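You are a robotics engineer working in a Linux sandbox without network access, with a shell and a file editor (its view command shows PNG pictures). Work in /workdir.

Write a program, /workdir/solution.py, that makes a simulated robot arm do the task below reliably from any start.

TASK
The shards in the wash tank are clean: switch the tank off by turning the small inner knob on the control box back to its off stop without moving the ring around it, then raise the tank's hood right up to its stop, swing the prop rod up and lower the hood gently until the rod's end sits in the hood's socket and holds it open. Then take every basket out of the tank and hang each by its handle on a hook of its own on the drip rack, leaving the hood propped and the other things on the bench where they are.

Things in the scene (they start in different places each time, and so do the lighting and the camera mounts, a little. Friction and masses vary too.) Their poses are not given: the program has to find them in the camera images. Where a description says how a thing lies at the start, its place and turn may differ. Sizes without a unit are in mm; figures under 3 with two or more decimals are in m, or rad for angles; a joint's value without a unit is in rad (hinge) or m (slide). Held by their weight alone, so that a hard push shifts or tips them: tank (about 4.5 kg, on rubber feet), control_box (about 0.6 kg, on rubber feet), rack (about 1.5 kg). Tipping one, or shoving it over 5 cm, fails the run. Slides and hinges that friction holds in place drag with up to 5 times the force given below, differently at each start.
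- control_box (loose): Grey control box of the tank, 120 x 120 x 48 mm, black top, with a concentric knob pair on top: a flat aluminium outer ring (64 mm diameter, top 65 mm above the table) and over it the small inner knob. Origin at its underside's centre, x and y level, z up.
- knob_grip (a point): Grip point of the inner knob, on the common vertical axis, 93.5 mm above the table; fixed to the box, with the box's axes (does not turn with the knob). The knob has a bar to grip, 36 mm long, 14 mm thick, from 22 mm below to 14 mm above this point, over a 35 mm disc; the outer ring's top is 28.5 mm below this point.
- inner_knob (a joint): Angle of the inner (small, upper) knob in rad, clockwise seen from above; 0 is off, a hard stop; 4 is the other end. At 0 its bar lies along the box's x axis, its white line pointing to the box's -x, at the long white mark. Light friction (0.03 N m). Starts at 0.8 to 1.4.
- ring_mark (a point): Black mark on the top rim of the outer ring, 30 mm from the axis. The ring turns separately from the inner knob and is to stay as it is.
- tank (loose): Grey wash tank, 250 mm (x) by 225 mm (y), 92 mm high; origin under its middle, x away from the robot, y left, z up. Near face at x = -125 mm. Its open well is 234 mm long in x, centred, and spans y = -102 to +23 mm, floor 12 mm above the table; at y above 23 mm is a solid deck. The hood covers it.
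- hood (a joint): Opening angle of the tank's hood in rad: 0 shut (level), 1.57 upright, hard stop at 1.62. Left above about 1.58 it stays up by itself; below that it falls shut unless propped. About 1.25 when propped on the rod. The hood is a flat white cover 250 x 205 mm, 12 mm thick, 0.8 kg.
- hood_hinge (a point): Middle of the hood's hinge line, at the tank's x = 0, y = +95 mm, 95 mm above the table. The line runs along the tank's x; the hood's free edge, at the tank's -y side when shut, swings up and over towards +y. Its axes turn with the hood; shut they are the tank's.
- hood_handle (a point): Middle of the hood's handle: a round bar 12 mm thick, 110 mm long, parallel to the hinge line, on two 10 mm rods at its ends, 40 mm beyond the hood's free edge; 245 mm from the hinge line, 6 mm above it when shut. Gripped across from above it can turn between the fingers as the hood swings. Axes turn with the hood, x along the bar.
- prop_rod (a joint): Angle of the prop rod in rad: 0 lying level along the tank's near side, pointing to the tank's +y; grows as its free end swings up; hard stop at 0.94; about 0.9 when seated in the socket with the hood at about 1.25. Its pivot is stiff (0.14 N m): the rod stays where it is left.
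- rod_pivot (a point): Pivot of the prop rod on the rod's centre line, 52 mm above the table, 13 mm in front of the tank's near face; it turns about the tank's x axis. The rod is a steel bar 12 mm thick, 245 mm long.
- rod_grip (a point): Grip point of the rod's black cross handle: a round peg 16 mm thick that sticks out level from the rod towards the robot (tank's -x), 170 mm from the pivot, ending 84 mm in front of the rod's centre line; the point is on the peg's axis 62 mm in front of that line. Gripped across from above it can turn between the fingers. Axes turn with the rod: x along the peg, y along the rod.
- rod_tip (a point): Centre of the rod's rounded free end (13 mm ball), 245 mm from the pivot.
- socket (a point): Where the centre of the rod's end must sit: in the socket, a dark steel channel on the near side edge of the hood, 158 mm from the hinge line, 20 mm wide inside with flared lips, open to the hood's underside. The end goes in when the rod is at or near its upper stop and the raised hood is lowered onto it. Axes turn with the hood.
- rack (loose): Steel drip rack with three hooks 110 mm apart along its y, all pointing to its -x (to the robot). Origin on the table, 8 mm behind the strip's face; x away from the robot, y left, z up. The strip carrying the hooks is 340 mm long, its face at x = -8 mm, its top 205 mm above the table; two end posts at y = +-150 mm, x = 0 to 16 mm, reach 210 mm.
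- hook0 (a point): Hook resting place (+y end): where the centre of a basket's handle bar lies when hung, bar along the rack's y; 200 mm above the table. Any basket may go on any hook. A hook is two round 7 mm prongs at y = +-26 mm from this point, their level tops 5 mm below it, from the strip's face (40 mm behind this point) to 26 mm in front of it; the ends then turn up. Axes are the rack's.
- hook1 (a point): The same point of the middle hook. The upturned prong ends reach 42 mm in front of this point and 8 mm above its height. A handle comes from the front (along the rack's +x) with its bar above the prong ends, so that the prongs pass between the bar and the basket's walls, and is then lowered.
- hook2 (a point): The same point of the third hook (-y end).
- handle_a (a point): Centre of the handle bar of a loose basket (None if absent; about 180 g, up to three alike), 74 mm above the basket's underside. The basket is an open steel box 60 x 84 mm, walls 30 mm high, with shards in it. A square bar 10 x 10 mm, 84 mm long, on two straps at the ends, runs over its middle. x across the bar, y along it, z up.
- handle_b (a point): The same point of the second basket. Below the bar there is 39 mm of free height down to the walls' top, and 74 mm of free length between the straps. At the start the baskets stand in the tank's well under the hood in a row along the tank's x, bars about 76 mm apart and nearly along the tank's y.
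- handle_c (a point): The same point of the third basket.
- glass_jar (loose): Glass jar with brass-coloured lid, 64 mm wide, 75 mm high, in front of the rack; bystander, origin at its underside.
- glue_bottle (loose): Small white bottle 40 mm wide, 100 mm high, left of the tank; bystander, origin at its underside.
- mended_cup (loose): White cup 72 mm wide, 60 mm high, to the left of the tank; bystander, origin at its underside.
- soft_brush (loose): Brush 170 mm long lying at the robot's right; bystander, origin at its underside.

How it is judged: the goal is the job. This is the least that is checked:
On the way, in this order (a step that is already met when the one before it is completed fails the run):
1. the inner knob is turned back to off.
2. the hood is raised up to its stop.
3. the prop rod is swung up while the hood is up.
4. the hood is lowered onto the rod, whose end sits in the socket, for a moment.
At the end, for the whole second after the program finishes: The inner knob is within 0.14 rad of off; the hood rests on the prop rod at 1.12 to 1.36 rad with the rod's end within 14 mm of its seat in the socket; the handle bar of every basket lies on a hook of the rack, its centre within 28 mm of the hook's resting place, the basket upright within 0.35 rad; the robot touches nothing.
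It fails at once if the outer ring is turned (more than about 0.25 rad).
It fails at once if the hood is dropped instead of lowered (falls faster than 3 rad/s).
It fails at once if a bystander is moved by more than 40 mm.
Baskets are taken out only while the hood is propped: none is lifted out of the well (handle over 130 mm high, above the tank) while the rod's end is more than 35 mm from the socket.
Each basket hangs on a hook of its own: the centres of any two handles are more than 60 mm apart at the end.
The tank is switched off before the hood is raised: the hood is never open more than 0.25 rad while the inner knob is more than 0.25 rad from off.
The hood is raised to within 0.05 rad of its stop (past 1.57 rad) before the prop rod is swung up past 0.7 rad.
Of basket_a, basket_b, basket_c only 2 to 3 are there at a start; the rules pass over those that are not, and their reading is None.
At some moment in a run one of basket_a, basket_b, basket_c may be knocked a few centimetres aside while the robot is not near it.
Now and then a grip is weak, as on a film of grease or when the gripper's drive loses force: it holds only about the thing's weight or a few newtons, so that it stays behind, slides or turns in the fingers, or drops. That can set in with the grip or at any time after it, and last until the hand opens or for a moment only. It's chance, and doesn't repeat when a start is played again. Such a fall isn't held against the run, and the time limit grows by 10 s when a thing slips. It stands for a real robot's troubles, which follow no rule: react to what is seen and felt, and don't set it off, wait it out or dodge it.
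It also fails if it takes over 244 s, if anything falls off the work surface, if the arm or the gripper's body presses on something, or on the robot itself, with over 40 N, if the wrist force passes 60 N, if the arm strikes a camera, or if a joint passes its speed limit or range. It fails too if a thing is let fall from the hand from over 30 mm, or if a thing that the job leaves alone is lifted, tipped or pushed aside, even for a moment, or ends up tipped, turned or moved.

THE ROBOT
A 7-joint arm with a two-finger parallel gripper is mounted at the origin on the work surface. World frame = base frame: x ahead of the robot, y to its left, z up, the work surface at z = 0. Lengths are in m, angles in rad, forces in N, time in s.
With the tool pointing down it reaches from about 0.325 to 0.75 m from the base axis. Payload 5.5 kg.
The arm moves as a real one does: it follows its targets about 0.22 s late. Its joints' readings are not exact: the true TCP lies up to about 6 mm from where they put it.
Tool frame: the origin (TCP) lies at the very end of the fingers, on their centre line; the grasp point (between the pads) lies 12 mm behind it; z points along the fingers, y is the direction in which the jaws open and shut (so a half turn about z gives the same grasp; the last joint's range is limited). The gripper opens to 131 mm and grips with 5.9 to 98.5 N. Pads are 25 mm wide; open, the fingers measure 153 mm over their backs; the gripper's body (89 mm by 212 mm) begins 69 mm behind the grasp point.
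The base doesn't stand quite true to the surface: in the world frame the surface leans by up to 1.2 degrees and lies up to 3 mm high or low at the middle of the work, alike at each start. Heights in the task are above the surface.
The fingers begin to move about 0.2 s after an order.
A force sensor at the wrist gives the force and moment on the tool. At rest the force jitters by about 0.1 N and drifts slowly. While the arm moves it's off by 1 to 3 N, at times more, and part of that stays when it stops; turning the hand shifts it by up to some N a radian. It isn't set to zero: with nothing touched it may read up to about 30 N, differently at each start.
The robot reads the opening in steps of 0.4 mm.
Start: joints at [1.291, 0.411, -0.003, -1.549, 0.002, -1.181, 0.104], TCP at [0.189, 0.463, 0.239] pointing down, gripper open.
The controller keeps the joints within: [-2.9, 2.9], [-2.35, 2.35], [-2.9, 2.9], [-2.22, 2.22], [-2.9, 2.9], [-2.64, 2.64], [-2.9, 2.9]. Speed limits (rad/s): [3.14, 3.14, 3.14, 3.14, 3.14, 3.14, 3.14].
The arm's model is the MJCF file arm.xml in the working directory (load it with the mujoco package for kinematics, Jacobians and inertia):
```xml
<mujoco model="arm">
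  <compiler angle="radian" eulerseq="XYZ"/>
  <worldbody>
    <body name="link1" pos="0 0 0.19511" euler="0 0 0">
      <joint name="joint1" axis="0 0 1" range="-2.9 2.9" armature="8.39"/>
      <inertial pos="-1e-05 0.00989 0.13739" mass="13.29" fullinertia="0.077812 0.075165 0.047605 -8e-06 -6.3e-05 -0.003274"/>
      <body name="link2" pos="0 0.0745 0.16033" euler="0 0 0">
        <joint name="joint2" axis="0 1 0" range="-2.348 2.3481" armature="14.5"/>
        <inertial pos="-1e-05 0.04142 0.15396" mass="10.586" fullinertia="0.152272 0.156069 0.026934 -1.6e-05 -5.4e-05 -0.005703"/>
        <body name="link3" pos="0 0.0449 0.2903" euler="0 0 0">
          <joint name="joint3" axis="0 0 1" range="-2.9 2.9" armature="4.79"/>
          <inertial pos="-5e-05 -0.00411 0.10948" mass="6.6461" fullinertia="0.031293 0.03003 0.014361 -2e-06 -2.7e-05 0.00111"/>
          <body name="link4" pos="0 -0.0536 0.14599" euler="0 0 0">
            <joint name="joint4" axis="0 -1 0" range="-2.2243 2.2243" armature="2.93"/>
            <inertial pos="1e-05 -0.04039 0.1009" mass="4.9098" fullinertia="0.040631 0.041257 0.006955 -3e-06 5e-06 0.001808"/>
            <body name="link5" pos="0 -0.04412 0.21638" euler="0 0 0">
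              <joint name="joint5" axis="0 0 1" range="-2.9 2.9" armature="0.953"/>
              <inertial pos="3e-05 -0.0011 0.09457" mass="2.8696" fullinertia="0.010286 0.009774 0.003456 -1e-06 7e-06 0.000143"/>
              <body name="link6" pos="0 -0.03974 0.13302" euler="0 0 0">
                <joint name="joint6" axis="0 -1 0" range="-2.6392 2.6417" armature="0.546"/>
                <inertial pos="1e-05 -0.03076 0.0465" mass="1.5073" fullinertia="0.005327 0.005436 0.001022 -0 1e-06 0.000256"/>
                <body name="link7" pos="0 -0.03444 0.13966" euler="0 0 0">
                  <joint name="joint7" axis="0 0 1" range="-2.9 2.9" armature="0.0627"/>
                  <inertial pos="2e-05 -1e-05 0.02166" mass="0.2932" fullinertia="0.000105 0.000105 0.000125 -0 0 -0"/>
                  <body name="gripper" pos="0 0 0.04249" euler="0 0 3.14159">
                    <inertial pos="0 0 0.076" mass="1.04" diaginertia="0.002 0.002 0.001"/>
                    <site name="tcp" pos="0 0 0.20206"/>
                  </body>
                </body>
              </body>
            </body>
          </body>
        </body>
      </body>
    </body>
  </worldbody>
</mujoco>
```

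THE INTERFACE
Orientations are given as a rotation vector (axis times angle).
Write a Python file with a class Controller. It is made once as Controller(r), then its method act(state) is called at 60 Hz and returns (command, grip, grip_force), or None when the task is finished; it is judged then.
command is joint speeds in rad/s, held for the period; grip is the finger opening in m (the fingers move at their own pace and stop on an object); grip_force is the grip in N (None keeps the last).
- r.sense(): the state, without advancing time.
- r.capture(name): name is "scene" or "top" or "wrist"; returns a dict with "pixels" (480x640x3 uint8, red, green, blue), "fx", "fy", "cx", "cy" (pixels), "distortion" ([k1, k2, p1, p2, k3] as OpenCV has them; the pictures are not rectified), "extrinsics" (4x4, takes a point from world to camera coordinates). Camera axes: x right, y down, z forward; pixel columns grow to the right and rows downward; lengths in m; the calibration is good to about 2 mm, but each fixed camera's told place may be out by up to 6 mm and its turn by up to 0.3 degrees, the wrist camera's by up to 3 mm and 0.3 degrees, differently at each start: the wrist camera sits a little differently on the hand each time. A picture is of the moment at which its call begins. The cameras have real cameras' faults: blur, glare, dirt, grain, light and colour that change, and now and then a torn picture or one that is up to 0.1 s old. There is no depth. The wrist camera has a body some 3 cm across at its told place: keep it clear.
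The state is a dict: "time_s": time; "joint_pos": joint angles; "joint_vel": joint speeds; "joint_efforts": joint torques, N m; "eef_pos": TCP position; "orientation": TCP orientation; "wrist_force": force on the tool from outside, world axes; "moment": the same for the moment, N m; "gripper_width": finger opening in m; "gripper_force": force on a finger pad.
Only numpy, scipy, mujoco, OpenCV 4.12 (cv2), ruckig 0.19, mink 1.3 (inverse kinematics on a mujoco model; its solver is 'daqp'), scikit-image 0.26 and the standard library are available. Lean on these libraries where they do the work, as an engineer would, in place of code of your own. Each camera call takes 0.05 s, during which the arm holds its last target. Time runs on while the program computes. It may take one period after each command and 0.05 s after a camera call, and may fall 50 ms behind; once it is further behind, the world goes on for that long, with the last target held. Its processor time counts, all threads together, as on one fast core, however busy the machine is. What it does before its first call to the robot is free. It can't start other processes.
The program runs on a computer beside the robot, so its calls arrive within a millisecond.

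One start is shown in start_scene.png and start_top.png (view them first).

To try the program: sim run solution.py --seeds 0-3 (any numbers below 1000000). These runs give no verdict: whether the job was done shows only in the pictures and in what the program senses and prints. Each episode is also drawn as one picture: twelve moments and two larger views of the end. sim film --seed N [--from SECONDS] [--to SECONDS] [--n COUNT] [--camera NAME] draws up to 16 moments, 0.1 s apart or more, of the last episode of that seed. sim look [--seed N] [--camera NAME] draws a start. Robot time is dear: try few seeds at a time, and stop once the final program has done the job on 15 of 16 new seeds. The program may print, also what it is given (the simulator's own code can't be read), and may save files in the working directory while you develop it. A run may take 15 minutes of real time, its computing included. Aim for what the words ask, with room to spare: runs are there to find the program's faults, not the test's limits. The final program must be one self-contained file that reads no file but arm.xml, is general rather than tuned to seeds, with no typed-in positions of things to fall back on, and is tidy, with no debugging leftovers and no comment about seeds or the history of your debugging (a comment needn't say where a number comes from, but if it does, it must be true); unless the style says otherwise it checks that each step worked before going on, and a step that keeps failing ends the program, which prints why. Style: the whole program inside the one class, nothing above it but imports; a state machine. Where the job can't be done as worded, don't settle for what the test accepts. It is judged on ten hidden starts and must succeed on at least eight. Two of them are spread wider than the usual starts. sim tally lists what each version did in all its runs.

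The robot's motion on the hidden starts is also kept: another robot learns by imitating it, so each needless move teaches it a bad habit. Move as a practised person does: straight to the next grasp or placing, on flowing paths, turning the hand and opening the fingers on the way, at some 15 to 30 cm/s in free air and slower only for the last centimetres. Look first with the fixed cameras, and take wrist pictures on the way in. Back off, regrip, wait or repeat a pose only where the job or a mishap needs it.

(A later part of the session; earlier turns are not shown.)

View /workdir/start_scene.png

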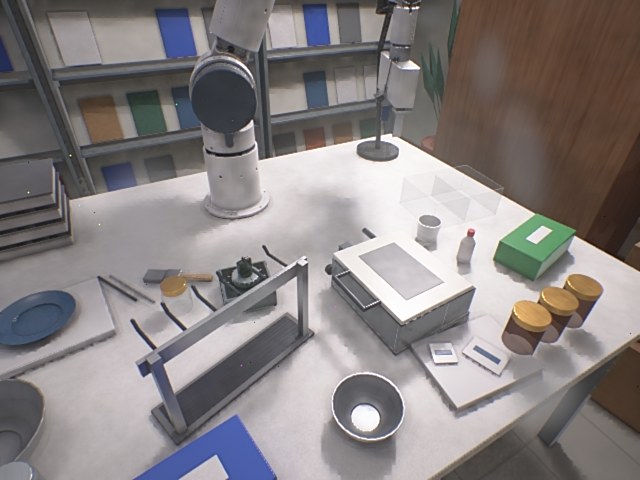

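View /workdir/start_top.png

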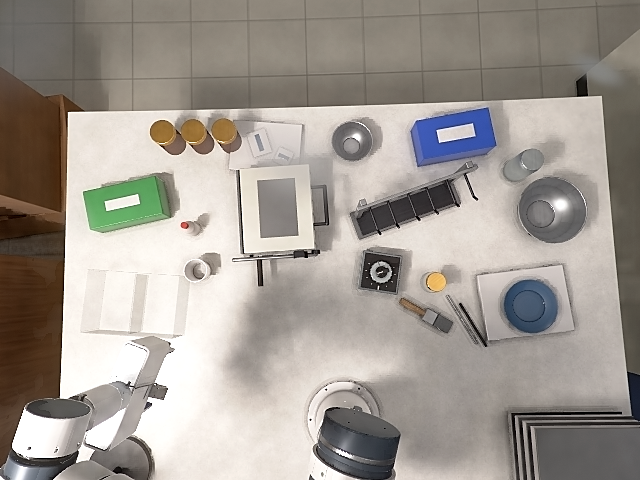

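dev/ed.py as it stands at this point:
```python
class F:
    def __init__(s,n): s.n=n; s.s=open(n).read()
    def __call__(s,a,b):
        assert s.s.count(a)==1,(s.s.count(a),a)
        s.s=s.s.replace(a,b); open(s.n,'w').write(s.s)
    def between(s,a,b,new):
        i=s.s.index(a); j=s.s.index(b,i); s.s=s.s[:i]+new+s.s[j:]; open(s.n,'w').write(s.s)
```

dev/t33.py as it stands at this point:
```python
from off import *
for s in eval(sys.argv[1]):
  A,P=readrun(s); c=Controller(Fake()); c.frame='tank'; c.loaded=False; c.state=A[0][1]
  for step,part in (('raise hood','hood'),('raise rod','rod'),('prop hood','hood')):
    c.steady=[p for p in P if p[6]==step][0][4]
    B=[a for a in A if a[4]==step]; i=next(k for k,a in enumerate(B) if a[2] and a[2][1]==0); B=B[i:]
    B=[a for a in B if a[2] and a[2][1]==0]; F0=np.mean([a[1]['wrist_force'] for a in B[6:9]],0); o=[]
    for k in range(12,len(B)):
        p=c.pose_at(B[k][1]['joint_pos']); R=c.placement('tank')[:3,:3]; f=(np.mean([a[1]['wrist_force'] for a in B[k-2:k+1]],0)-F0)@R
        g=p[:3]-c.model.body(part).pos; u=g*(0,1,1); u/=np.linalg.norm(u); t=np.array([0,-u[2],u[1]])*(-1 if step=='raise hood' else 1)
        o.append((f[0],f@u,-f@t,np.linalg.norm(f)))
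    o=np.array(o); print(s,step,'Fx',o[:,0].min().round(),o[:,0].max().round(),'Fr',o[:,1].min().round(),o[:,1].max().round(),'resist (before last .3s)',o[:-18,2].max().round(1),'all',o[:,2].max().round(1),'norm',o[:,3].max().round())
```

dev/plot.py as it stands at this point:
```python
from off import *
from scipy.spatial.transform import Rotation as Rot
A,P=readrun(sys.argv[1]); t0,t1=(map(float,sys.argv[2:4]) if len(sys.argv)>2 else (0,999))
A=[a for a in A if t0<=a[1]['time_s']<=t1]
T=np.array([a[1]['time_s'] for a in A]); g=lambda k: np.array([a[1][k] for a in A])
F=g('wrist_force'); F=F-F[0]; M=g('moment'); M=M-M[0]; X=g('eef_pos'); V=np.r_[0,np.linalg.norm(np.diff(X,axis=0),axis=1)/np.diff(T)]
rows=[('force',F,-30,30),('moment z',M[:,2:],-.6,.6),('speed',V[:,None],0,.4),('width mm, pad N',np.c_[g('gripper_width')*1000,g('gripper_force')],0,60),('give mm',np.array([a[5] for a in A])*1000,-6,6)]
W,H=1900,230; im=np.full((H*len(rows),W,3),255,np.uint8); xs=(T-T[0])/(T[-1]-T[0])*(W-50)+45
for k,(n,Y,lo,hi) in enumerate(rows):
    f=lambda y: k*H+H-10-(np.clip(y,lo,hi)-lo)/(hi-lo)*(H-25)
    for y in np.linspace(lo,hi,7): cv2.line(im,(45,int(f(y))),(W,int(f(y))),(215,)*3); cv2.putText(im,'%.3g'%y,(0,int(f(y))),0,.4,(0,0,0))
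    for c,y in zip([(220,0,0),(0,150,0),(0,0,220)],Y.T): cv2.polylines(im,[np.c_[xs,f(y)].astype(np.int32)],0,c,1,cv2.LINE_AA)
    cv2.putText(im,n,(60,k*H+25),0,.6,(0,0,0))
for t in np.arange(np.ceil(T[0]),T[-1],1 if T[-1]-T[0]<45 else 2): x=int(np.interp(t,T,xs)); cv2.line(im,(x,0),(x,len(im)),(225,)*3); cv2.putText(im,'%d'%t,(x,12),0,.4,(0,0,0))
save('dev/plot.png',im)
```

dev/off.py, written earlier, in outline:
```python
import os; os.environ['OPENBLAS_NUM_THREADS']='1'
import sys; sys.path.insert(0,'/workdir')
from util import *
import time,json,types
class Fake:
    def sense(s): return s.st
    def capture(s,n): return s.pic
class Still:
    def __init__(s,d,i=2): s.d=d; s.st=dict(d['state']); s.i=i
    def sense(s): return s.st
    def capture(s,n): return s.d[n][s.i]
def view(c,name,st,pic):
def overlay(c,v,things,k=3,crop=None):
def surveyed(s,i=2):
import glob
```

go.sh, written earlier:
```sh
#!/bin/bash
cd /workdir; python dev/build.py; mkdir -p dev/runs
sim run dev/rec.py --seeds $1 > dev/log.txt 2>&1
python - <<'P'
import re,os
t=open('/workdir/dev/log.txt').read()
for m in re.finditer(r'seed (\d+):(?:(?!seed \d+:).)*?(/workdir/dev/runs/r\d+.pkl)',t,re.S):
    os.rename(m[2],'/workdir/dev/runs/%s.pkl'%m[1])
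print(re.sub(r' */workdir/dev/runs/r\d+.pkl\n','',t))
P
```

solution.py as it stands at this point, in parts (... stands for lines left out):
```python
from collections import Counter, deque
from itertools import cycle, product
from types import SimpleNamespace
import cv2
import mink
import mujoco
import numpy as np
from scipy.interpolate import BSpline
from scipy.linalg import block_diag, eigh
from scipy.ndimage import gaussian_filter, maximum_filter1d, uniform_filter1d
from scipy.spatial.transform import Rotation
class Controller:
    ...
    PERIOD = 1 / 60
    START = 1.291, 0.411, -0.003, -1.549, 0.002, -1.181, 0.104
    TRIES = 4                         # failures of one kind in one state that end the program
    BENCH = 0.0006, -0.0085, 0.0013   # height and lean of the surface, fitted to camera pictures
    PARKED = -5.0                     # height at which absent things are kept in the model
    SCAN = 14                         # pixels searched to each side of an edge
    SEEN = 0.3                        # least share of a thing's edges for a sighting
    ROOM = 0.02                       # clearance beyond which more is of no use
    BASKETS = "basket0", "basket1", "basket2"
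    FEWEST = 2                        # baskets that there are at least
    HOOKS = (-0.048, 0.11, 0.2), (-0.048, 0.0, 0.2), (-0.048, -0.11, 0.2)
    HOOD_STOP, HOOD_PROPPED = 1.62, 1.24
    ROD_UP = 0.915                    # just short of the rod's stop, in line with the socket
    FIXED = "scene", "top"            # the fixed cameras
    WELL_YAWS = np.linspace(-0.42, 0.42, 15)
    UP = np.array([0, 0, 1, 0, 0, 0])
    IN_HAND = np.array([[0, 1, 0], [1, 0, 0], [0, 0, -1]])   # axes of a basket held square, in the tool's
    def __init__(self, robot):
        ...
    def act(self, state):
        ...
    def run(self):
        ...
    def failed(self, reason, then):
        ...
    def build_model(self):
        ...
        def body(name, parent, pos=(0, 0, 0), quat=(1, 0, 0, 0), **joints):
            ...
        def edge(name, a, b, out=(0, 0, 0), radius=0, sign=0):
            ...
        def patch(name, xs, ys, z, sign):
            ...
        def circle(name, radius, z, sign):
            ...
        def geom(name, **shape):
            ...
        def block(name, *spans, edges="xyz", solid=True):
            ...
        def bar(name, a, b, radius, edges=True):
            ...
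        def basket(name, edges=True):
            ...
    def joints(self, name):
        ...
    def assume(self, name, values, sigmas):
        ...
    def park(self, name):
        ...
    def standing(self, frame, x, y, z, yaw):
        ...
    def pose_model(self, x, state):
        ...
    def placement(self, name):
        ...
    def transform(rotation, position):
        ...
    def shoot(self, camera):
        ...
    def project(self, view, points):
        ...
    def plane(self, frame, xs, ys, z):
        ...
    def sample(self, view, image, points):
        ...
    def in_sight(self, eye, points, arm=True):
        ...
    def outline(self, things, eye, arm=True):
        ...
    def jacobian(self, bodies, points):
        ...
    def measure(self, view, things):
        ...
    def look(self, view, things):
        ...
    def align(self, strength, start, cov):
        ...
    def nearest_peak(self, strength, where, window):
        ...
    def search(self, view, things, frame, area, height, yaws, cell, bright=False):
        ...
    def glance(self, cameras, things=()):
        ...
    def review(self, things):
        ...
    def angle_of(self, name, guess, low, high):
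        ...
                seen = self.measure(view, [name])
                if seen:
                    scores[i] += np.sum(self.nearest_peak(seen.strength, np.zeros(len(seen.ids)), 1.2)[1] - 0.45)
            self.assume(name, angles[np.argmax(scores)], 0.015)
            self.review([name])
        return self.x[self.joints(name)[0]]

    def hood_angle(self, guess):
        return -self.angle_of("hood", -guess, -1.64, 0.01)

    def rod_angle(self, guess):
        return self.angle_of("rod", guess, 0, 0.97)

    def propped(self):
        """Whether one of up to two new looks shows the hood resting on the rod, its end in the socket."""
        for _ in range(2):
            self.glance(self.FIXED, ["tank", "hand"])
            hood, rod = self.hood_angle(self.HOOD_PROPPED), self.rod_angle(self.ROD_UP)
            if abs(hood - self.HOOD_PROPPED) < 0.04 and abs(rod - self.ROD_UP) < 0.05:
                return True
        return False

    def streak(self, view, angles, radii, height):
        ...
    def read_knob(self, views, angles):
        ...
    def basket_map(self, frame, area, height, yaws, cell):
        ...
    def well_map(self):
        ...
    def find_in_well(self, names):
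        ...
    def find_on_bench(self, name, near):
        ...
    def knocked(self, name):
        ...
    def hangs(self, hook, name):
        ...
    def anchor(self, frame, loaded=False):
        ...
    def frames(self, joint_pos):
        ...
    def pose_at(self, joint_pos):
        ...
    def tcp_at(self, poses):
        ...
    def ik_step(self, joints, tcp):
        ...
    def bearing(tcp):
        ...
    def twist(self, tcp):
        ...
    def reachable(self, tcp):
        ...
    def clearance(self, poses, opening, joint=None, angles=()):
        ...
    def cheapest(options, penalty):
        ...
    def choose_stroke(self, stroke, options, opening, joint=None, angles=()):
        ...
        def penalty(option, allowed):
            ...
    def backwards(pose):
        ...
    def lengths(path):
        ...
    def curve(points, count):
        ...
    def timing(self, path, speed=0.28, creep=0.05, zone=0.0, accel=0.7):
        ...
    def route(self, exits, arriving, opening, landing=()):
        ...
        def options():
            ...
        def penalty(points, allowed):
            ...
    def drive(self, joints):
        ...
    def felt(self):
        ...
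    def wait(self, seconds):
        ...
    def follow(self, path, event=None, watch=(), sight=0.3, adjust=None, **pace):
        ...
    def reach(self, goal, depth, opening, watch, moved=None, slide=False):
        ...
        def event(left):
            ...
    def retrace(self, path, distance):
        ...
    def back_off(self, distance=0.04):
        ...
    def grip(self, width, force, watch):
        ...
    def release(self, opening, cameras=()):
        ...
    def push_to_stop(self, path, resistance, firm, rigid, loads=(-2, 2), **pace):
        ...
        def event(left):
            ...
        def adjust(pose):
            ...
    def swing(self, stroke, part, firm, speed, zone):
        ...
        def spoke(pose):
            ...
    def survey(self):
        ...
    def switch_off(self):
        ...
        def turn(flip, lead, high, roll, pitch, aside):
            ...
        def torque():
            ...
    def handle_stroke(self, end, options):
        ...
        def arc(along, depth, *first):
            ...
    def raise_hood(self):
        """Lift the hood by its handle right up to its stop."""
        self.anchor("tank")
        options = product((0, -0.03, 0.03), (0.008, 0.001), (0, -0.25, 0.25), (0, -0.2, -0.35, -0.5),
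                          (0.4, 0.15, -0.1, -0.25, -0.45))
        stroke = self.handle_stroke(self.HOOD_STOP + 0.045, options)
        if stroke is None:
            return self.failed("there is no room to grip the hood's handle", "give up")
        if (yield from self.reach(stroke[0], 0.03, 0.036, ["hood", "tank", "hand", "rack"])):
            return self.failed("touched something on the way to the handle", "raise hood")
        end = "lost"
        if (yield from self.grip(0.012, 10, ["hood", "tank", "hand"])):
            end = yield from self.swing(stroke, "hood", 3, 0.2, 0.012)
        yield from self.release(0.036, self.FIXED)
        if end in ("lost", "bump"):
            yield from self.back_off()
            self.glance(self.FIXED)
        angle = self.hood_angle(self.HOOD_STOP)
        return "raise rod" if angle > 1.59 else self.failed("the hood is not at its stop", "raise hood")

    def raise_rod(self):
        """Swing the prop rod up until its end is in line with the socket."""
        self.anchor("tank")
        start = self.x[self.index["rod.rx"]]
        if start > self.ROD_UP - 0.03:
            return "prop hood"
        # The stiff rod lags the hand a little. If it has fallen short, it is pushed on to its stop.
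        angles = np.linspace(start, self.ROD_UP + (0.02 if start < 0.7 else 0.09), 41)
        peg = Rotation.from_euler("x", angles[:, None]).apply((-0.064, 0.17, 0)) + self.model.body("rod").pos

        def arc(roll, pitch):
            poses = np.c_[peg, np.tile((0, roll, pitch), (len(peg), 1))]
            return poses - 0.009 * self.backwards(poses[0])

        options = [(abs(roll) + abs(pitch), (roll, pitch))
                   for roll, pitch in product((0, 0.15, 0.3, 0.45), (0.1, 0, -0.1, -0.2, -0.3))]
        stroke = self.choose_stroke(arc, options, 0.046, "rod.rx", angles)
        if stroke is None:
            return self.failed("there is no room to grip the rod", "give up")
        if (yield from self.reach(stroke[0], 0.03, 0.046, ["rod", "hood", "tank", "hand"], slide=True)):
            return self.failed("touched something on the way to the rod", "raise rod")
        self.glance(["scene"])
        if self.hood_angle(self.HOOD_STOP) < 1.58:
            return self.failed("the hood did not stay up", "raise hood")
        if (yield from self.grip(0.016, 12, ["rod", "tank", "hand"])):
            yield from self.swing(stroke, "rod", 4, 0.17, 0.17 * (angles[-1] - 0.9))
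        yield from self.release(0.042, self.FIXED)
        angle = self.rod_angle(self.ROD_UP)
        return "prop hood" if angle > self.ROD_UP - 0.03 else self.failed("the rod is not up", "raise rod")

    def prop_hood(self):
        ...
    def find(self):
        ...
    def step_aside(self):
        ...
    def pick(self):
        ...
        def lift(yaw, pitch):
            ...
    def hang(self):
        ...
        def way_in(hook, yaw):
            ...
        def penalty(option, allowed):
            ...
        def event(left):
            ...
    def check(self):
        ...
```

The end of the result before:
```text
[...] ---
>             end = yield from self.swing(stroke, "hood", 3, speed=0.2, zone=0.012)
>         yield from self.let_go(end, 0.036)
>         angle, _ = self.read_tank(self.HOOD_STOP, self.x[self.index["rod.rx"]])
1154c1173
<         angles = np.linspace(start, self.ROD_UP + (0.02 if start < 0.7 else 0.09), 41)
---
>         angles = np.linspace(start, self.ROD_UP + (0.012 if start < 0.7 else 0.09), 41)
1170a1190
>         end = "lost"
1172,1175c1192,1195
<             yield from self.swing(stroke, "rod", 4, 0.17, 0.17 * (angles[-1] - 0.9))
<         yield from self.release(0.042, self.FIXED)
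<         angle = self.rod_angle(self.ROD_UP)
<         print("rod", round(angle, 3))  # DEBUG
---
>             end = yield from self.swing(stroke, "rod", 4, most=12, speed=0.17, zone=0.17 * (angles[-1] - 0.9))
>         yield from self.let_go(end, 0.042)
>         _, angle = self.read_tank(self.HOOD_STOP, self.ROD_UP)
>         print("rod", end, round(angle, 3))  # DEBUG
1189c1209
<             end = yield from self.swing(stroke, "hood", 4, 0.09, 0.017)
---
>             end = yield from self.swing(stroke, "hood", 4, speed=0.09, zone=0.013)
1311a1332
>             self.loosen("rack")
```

```bash
cd /workdir/dev && python - <<'E'
from ed import F
f=F('src.py')
f.between('    def hood_angle(self','    def propped(self','''    def hood_angle(self, guess, refit=True):
        """With refit the tank, which gives a little under the hand, is fitted anew if it is open."""
        angle = -self.angle_of("hood", -guess, -1.64, 0.01)
        if refit and angle > 1:
            self.loosen("tank")
            self.review(["tank"])
            return self.hood_angle(angle, refit=False)
        return angle

    def rod_angle(self, guess):
        return self.angle_of("rod", guess, 0, 0.97)

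''')
f("hood, rod = self.read_tank(self.HOOD_PROPPED, self.ROD_UP)","hood, rod = self.hood_angle(self.HOOD_PROPPED), self.rod_angle(self.ROD_UP)")
f('''angle, _ = self.read_tank(self.HOOD_STOP, self.x[self.index["rod.rx"]])''',"angle = self.hood_angle(self.HOOD_STOP)")
f('''        if self.hood_angle(self.HOOD_STOP) < 1.58:''','''        if self.hood_angle(self.HOOD_STOP, refit=False) < 1.58:''')
f('''        _, angle = self.read_tank(self.HOOD_STOP, self.ROD_UP)
        print("rod", end, round(angle, 3))  # DEBUG
''','''        hood, angle = self.hood_angle(self.HOOD_STOP), self.rod_angle(self.ROD_UP)
        print("rod", end, round(angle, 3), round(hood, 3))  # DEBUG
        if hood < 1.58:
            return self.failed("the hood did not stay up", "find")
''')
E
grep -n "hood did not stay" -B3 -A3 src.py; cat fault.txt
```

```text
1186-            return self.failed("touched something on the way to the rod", "raise rod")
1187-        self.glance(["scene"])
1188-        if self.hood_angle(self.HOOD_STOP, refit=False) < 1.58:
1189:            return self.failed("the hood did not stay up", "raise hood")
1190-        end = "lost"
1191-        if (yield from self.grip(0.016, 12, ["rod", "tank", "hand"])):
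1192-            end = yield from self.swing(stroke, "rod", 4, most=12, speed=0.17, zone=0.17 * (angles[-1] - 0.9))
--
1194-        hood, angle = self.hood_angle(self.HOOD_STOP), self.rod_angle(self.ROD_UP)
1195-        print("rod", end, round(angle, 3), round(hood, 3))  # DEBUG
1196-        if hood < 1.58:
1197:            return self.failed("the hood did not stay up", "find")
1198-        return "prop hood" if angle > self.ROD_UP - 0.03 else self.failed("the rod is not up", "raise rod")
1199-
1200-    def prop_hood(self):
{}
```

```bash
cd /workdir/dev && sed -i 's/return self.failed("the hood did not stay up", "find")/return self.failed("the hood did not stay up", "raise hood")/' src.py && echo "{('raise rod',0):('open',3.9),('pick',0):('shift',1.3),('hang',0):('bump',2.0),('pick',2):('bump',2.4)}" > fault.txt && ./go.sh 104; echo '{}' > fault.txt; PYTHONPATH=/workdir/dev python t33.py "[104]"; python plot.py 104
```

View /workdir/dev/plot.png

```text
seed 104: ran (50.58 s, 1.3 s of it while the program computed)
  peaks (forces smoothed over 0.04 s; joint_speed as a share of its limit): {'wrist_N': 29.81, 'joint_speed': 0.37}
  printed:
    [ 0.    -0.     0.107 -1.08  -0.2   -0.   ]
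    [0.0 switch off] knob stop 0.047 0.0 0.71 [-0.002 -0.001 -0.026]
    [ 0.001 -0.15   0.093  0.     0.    -0.1  ]
    [7.5 raise hood] hood stop 1.624
    [13.3 raise rod] rod lost 0.647 1.624
    18.6 s, raise rod: the rod is not up
    [18.4 raise rod] rod None 0.895 1.623
    [21.9 prop hood] prop stop
    [26.7 find] propped 1.237 0.915
    (0.54 0.074 -0.042 0.06) (0.36 -0.034 -0.056 0.00) next 0.15
    [-0.    -0.001 -0.003 -1.571  0.     0.1  ]
    [26.7 pick] 28.3 s, pick: the basket was moved
    [28.2 find] propped 1.242 0.914
    (0.57 0.074 -0.042 0.00) next 0.32
    [-0.    -0.001 -0.003 -1.571  0.     0.1  ]
    [28.3 pick] [30.8 hang] hang (0, 3.141592653589793) bump [-0.111  0.244  0.222 -3.011  0.003  0.001] [ 0.    -0.004  0.003  0.     0.     0.115]
    33.8 s, hang: the basket touched something
    [33.8 hang] hang (0, 3.141592653589793) stop [-0.047  0.11   0.2    3.141  0.001  0.002] [-0.    -0.004  0.003  0.     0.     0.103]
    hangs 0 0.94
    [37.0 find] propped 1.234 0.911
    (0.36 -0.034 -0.056 0.00) next 0.14
    [-0.    -0.001 -0.003 -1.571  0.     0.2  ]
    [37.0 pick] 40.1 s, pick: touched something
    [40.1 find] propped 1.237 0.916
    next 0.21
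    [40.2 check] hangs 0 0.87
    41.2 s, check: too few baskets were found in the well
    [41.1 find] propped 1.236 0.916
    (0.34 -0.036 -0.058 0.06) next 0.19
    [-0.    -0.001 -0.003 -1.571  0.     0.15 ]
    [41.2 pick] [43.2 hang] hang (1, 3.141592653589793) stop [-0.048 -0.001  0.201  3.14   0.002  0.001] [-0.    -0.001  0.004  0.     0.     0.158]
    hangs 1 0.86
    [47.8 find] propped 1.234 0.915
    next 0.10
    [47.9 check] hangs 0 0.77
    hangs 1 0.84
    [48.8 done] The job is done.
seed 104 drawn, picture: /workdir/pics/film_103_104.png
1 run

Traceback (most recent call last):
  File "/workdir/dev/t33.py", line 1, in <module>
    from off import *
  File "/workdir/dev/off.py", line 4, in <module>
    from util import *
  File "/workdir/dev/util.py", line 1, in <module>
    import numpy as np, cv2, pickle
ModuleNotFoundError: No module named 'cv2'
```

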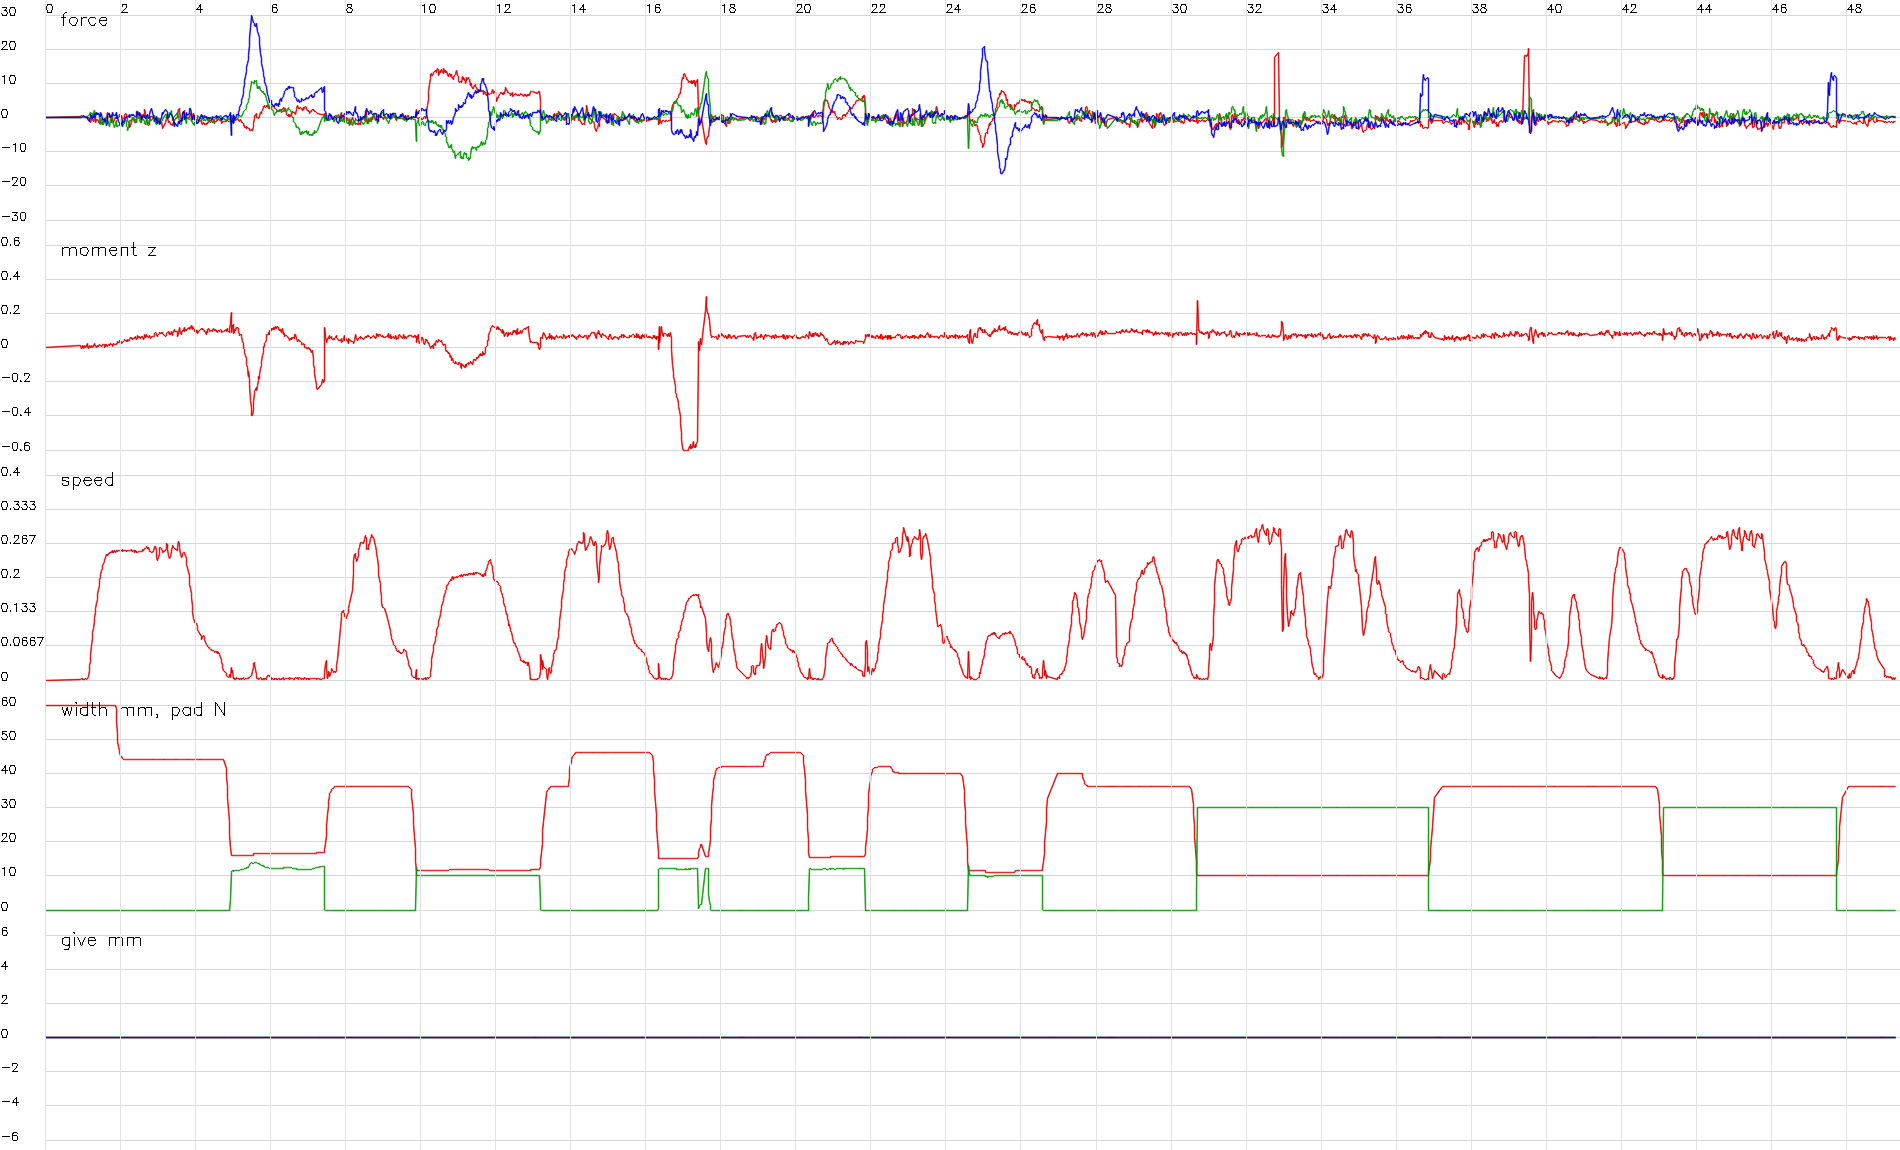

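```bash
cd /workdir/dev && cat > t36.py <<'E'
from off import *
s,t=eval(sys.argv[1])
A,P=readrun(s); c=Controller(Fake()); c.state=A[0][1]
k=next(i for i,p in enumerate(P) if p[6]=='find' and p[2]['time_s']>t)
c.x=P[k+2][4].copy(); c.cov=P[k+2][5].astype(float); V=[view(c,p[1],p[2],p[3]) for p in P[k:k+2]]
ims=[]
for v in V:
    c.views=[v]; sc,xs,ys=c.well_map(); print(v.camera,[ '%.2f'%u for u in sc.max((0,2))[::3]])
    c.pose_model(c.x,v.state); T=c.placement('tank'); u=c.project(v,(T@[0,-.04,.07,1])[None,:3])[0].astype(int)
    im=overlay(c,v,[n for n in c.BASKETS],k=5,crop=(u[0]-90,u[1]-70,u[0]+90,u[1]+70)); raw=cv2.resize(v.rgb[u[1]-70:u[1]+70,u[0]-90:u[0]+90],None,fx=5,fy=5,interpolation=cv2.INTER_CUBIC)
    ims.append(np.vstack([raw,im]))
save('dev/o.png',np.hstack(ims))
E
python t36.py "104,36.5"; python t33.py "[104]"
```

View /workdir/dev/o.png

```text
scene ['0.17', '0.18', '0.18', '0.15', '0.12', '0.07', '0.04', '0.09', '0.18', '0.35', '0.20', '0.19', '0.14', '0.18', '0.18', '0.12', '0.13', '0.15', '0.13', '0.17', '0.13', '0.13', '0.09', '0.07', '0.04', '0.06', '0.09', '0.15', '0.10', '0.08', '0.06']
top ['0.23', '0.17', '0.18', '0.18', '0.16', '0.14', '0.22', '0.19', '0.31', '0.29', '0.29', '0.09', '0.13', '0.14', '0.17', '0.20', '0.23', '0.18', '0.10', '0.15', '0.16', '0.16', '0.17', '0.15', '0.15', '0.13', '0.12', '0.09', '0.04', '0.05', '0.04']
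104 raise hood Fx -1.0 13.0 Fr -3.0 16.0 resist (before last .3s) 5.0 all 5.0 norm 18.0
104 raise rod Fx -0.0 13.0 Fr -5.0 13.0 resist (before last .3s) 4.9 all 4.9 norm 14.0
104 prop hood Fx -7.0 9.0 Fr -16.0 21.0 resist (before last .3s) 1.7 all 3.9 norm 22.0
```

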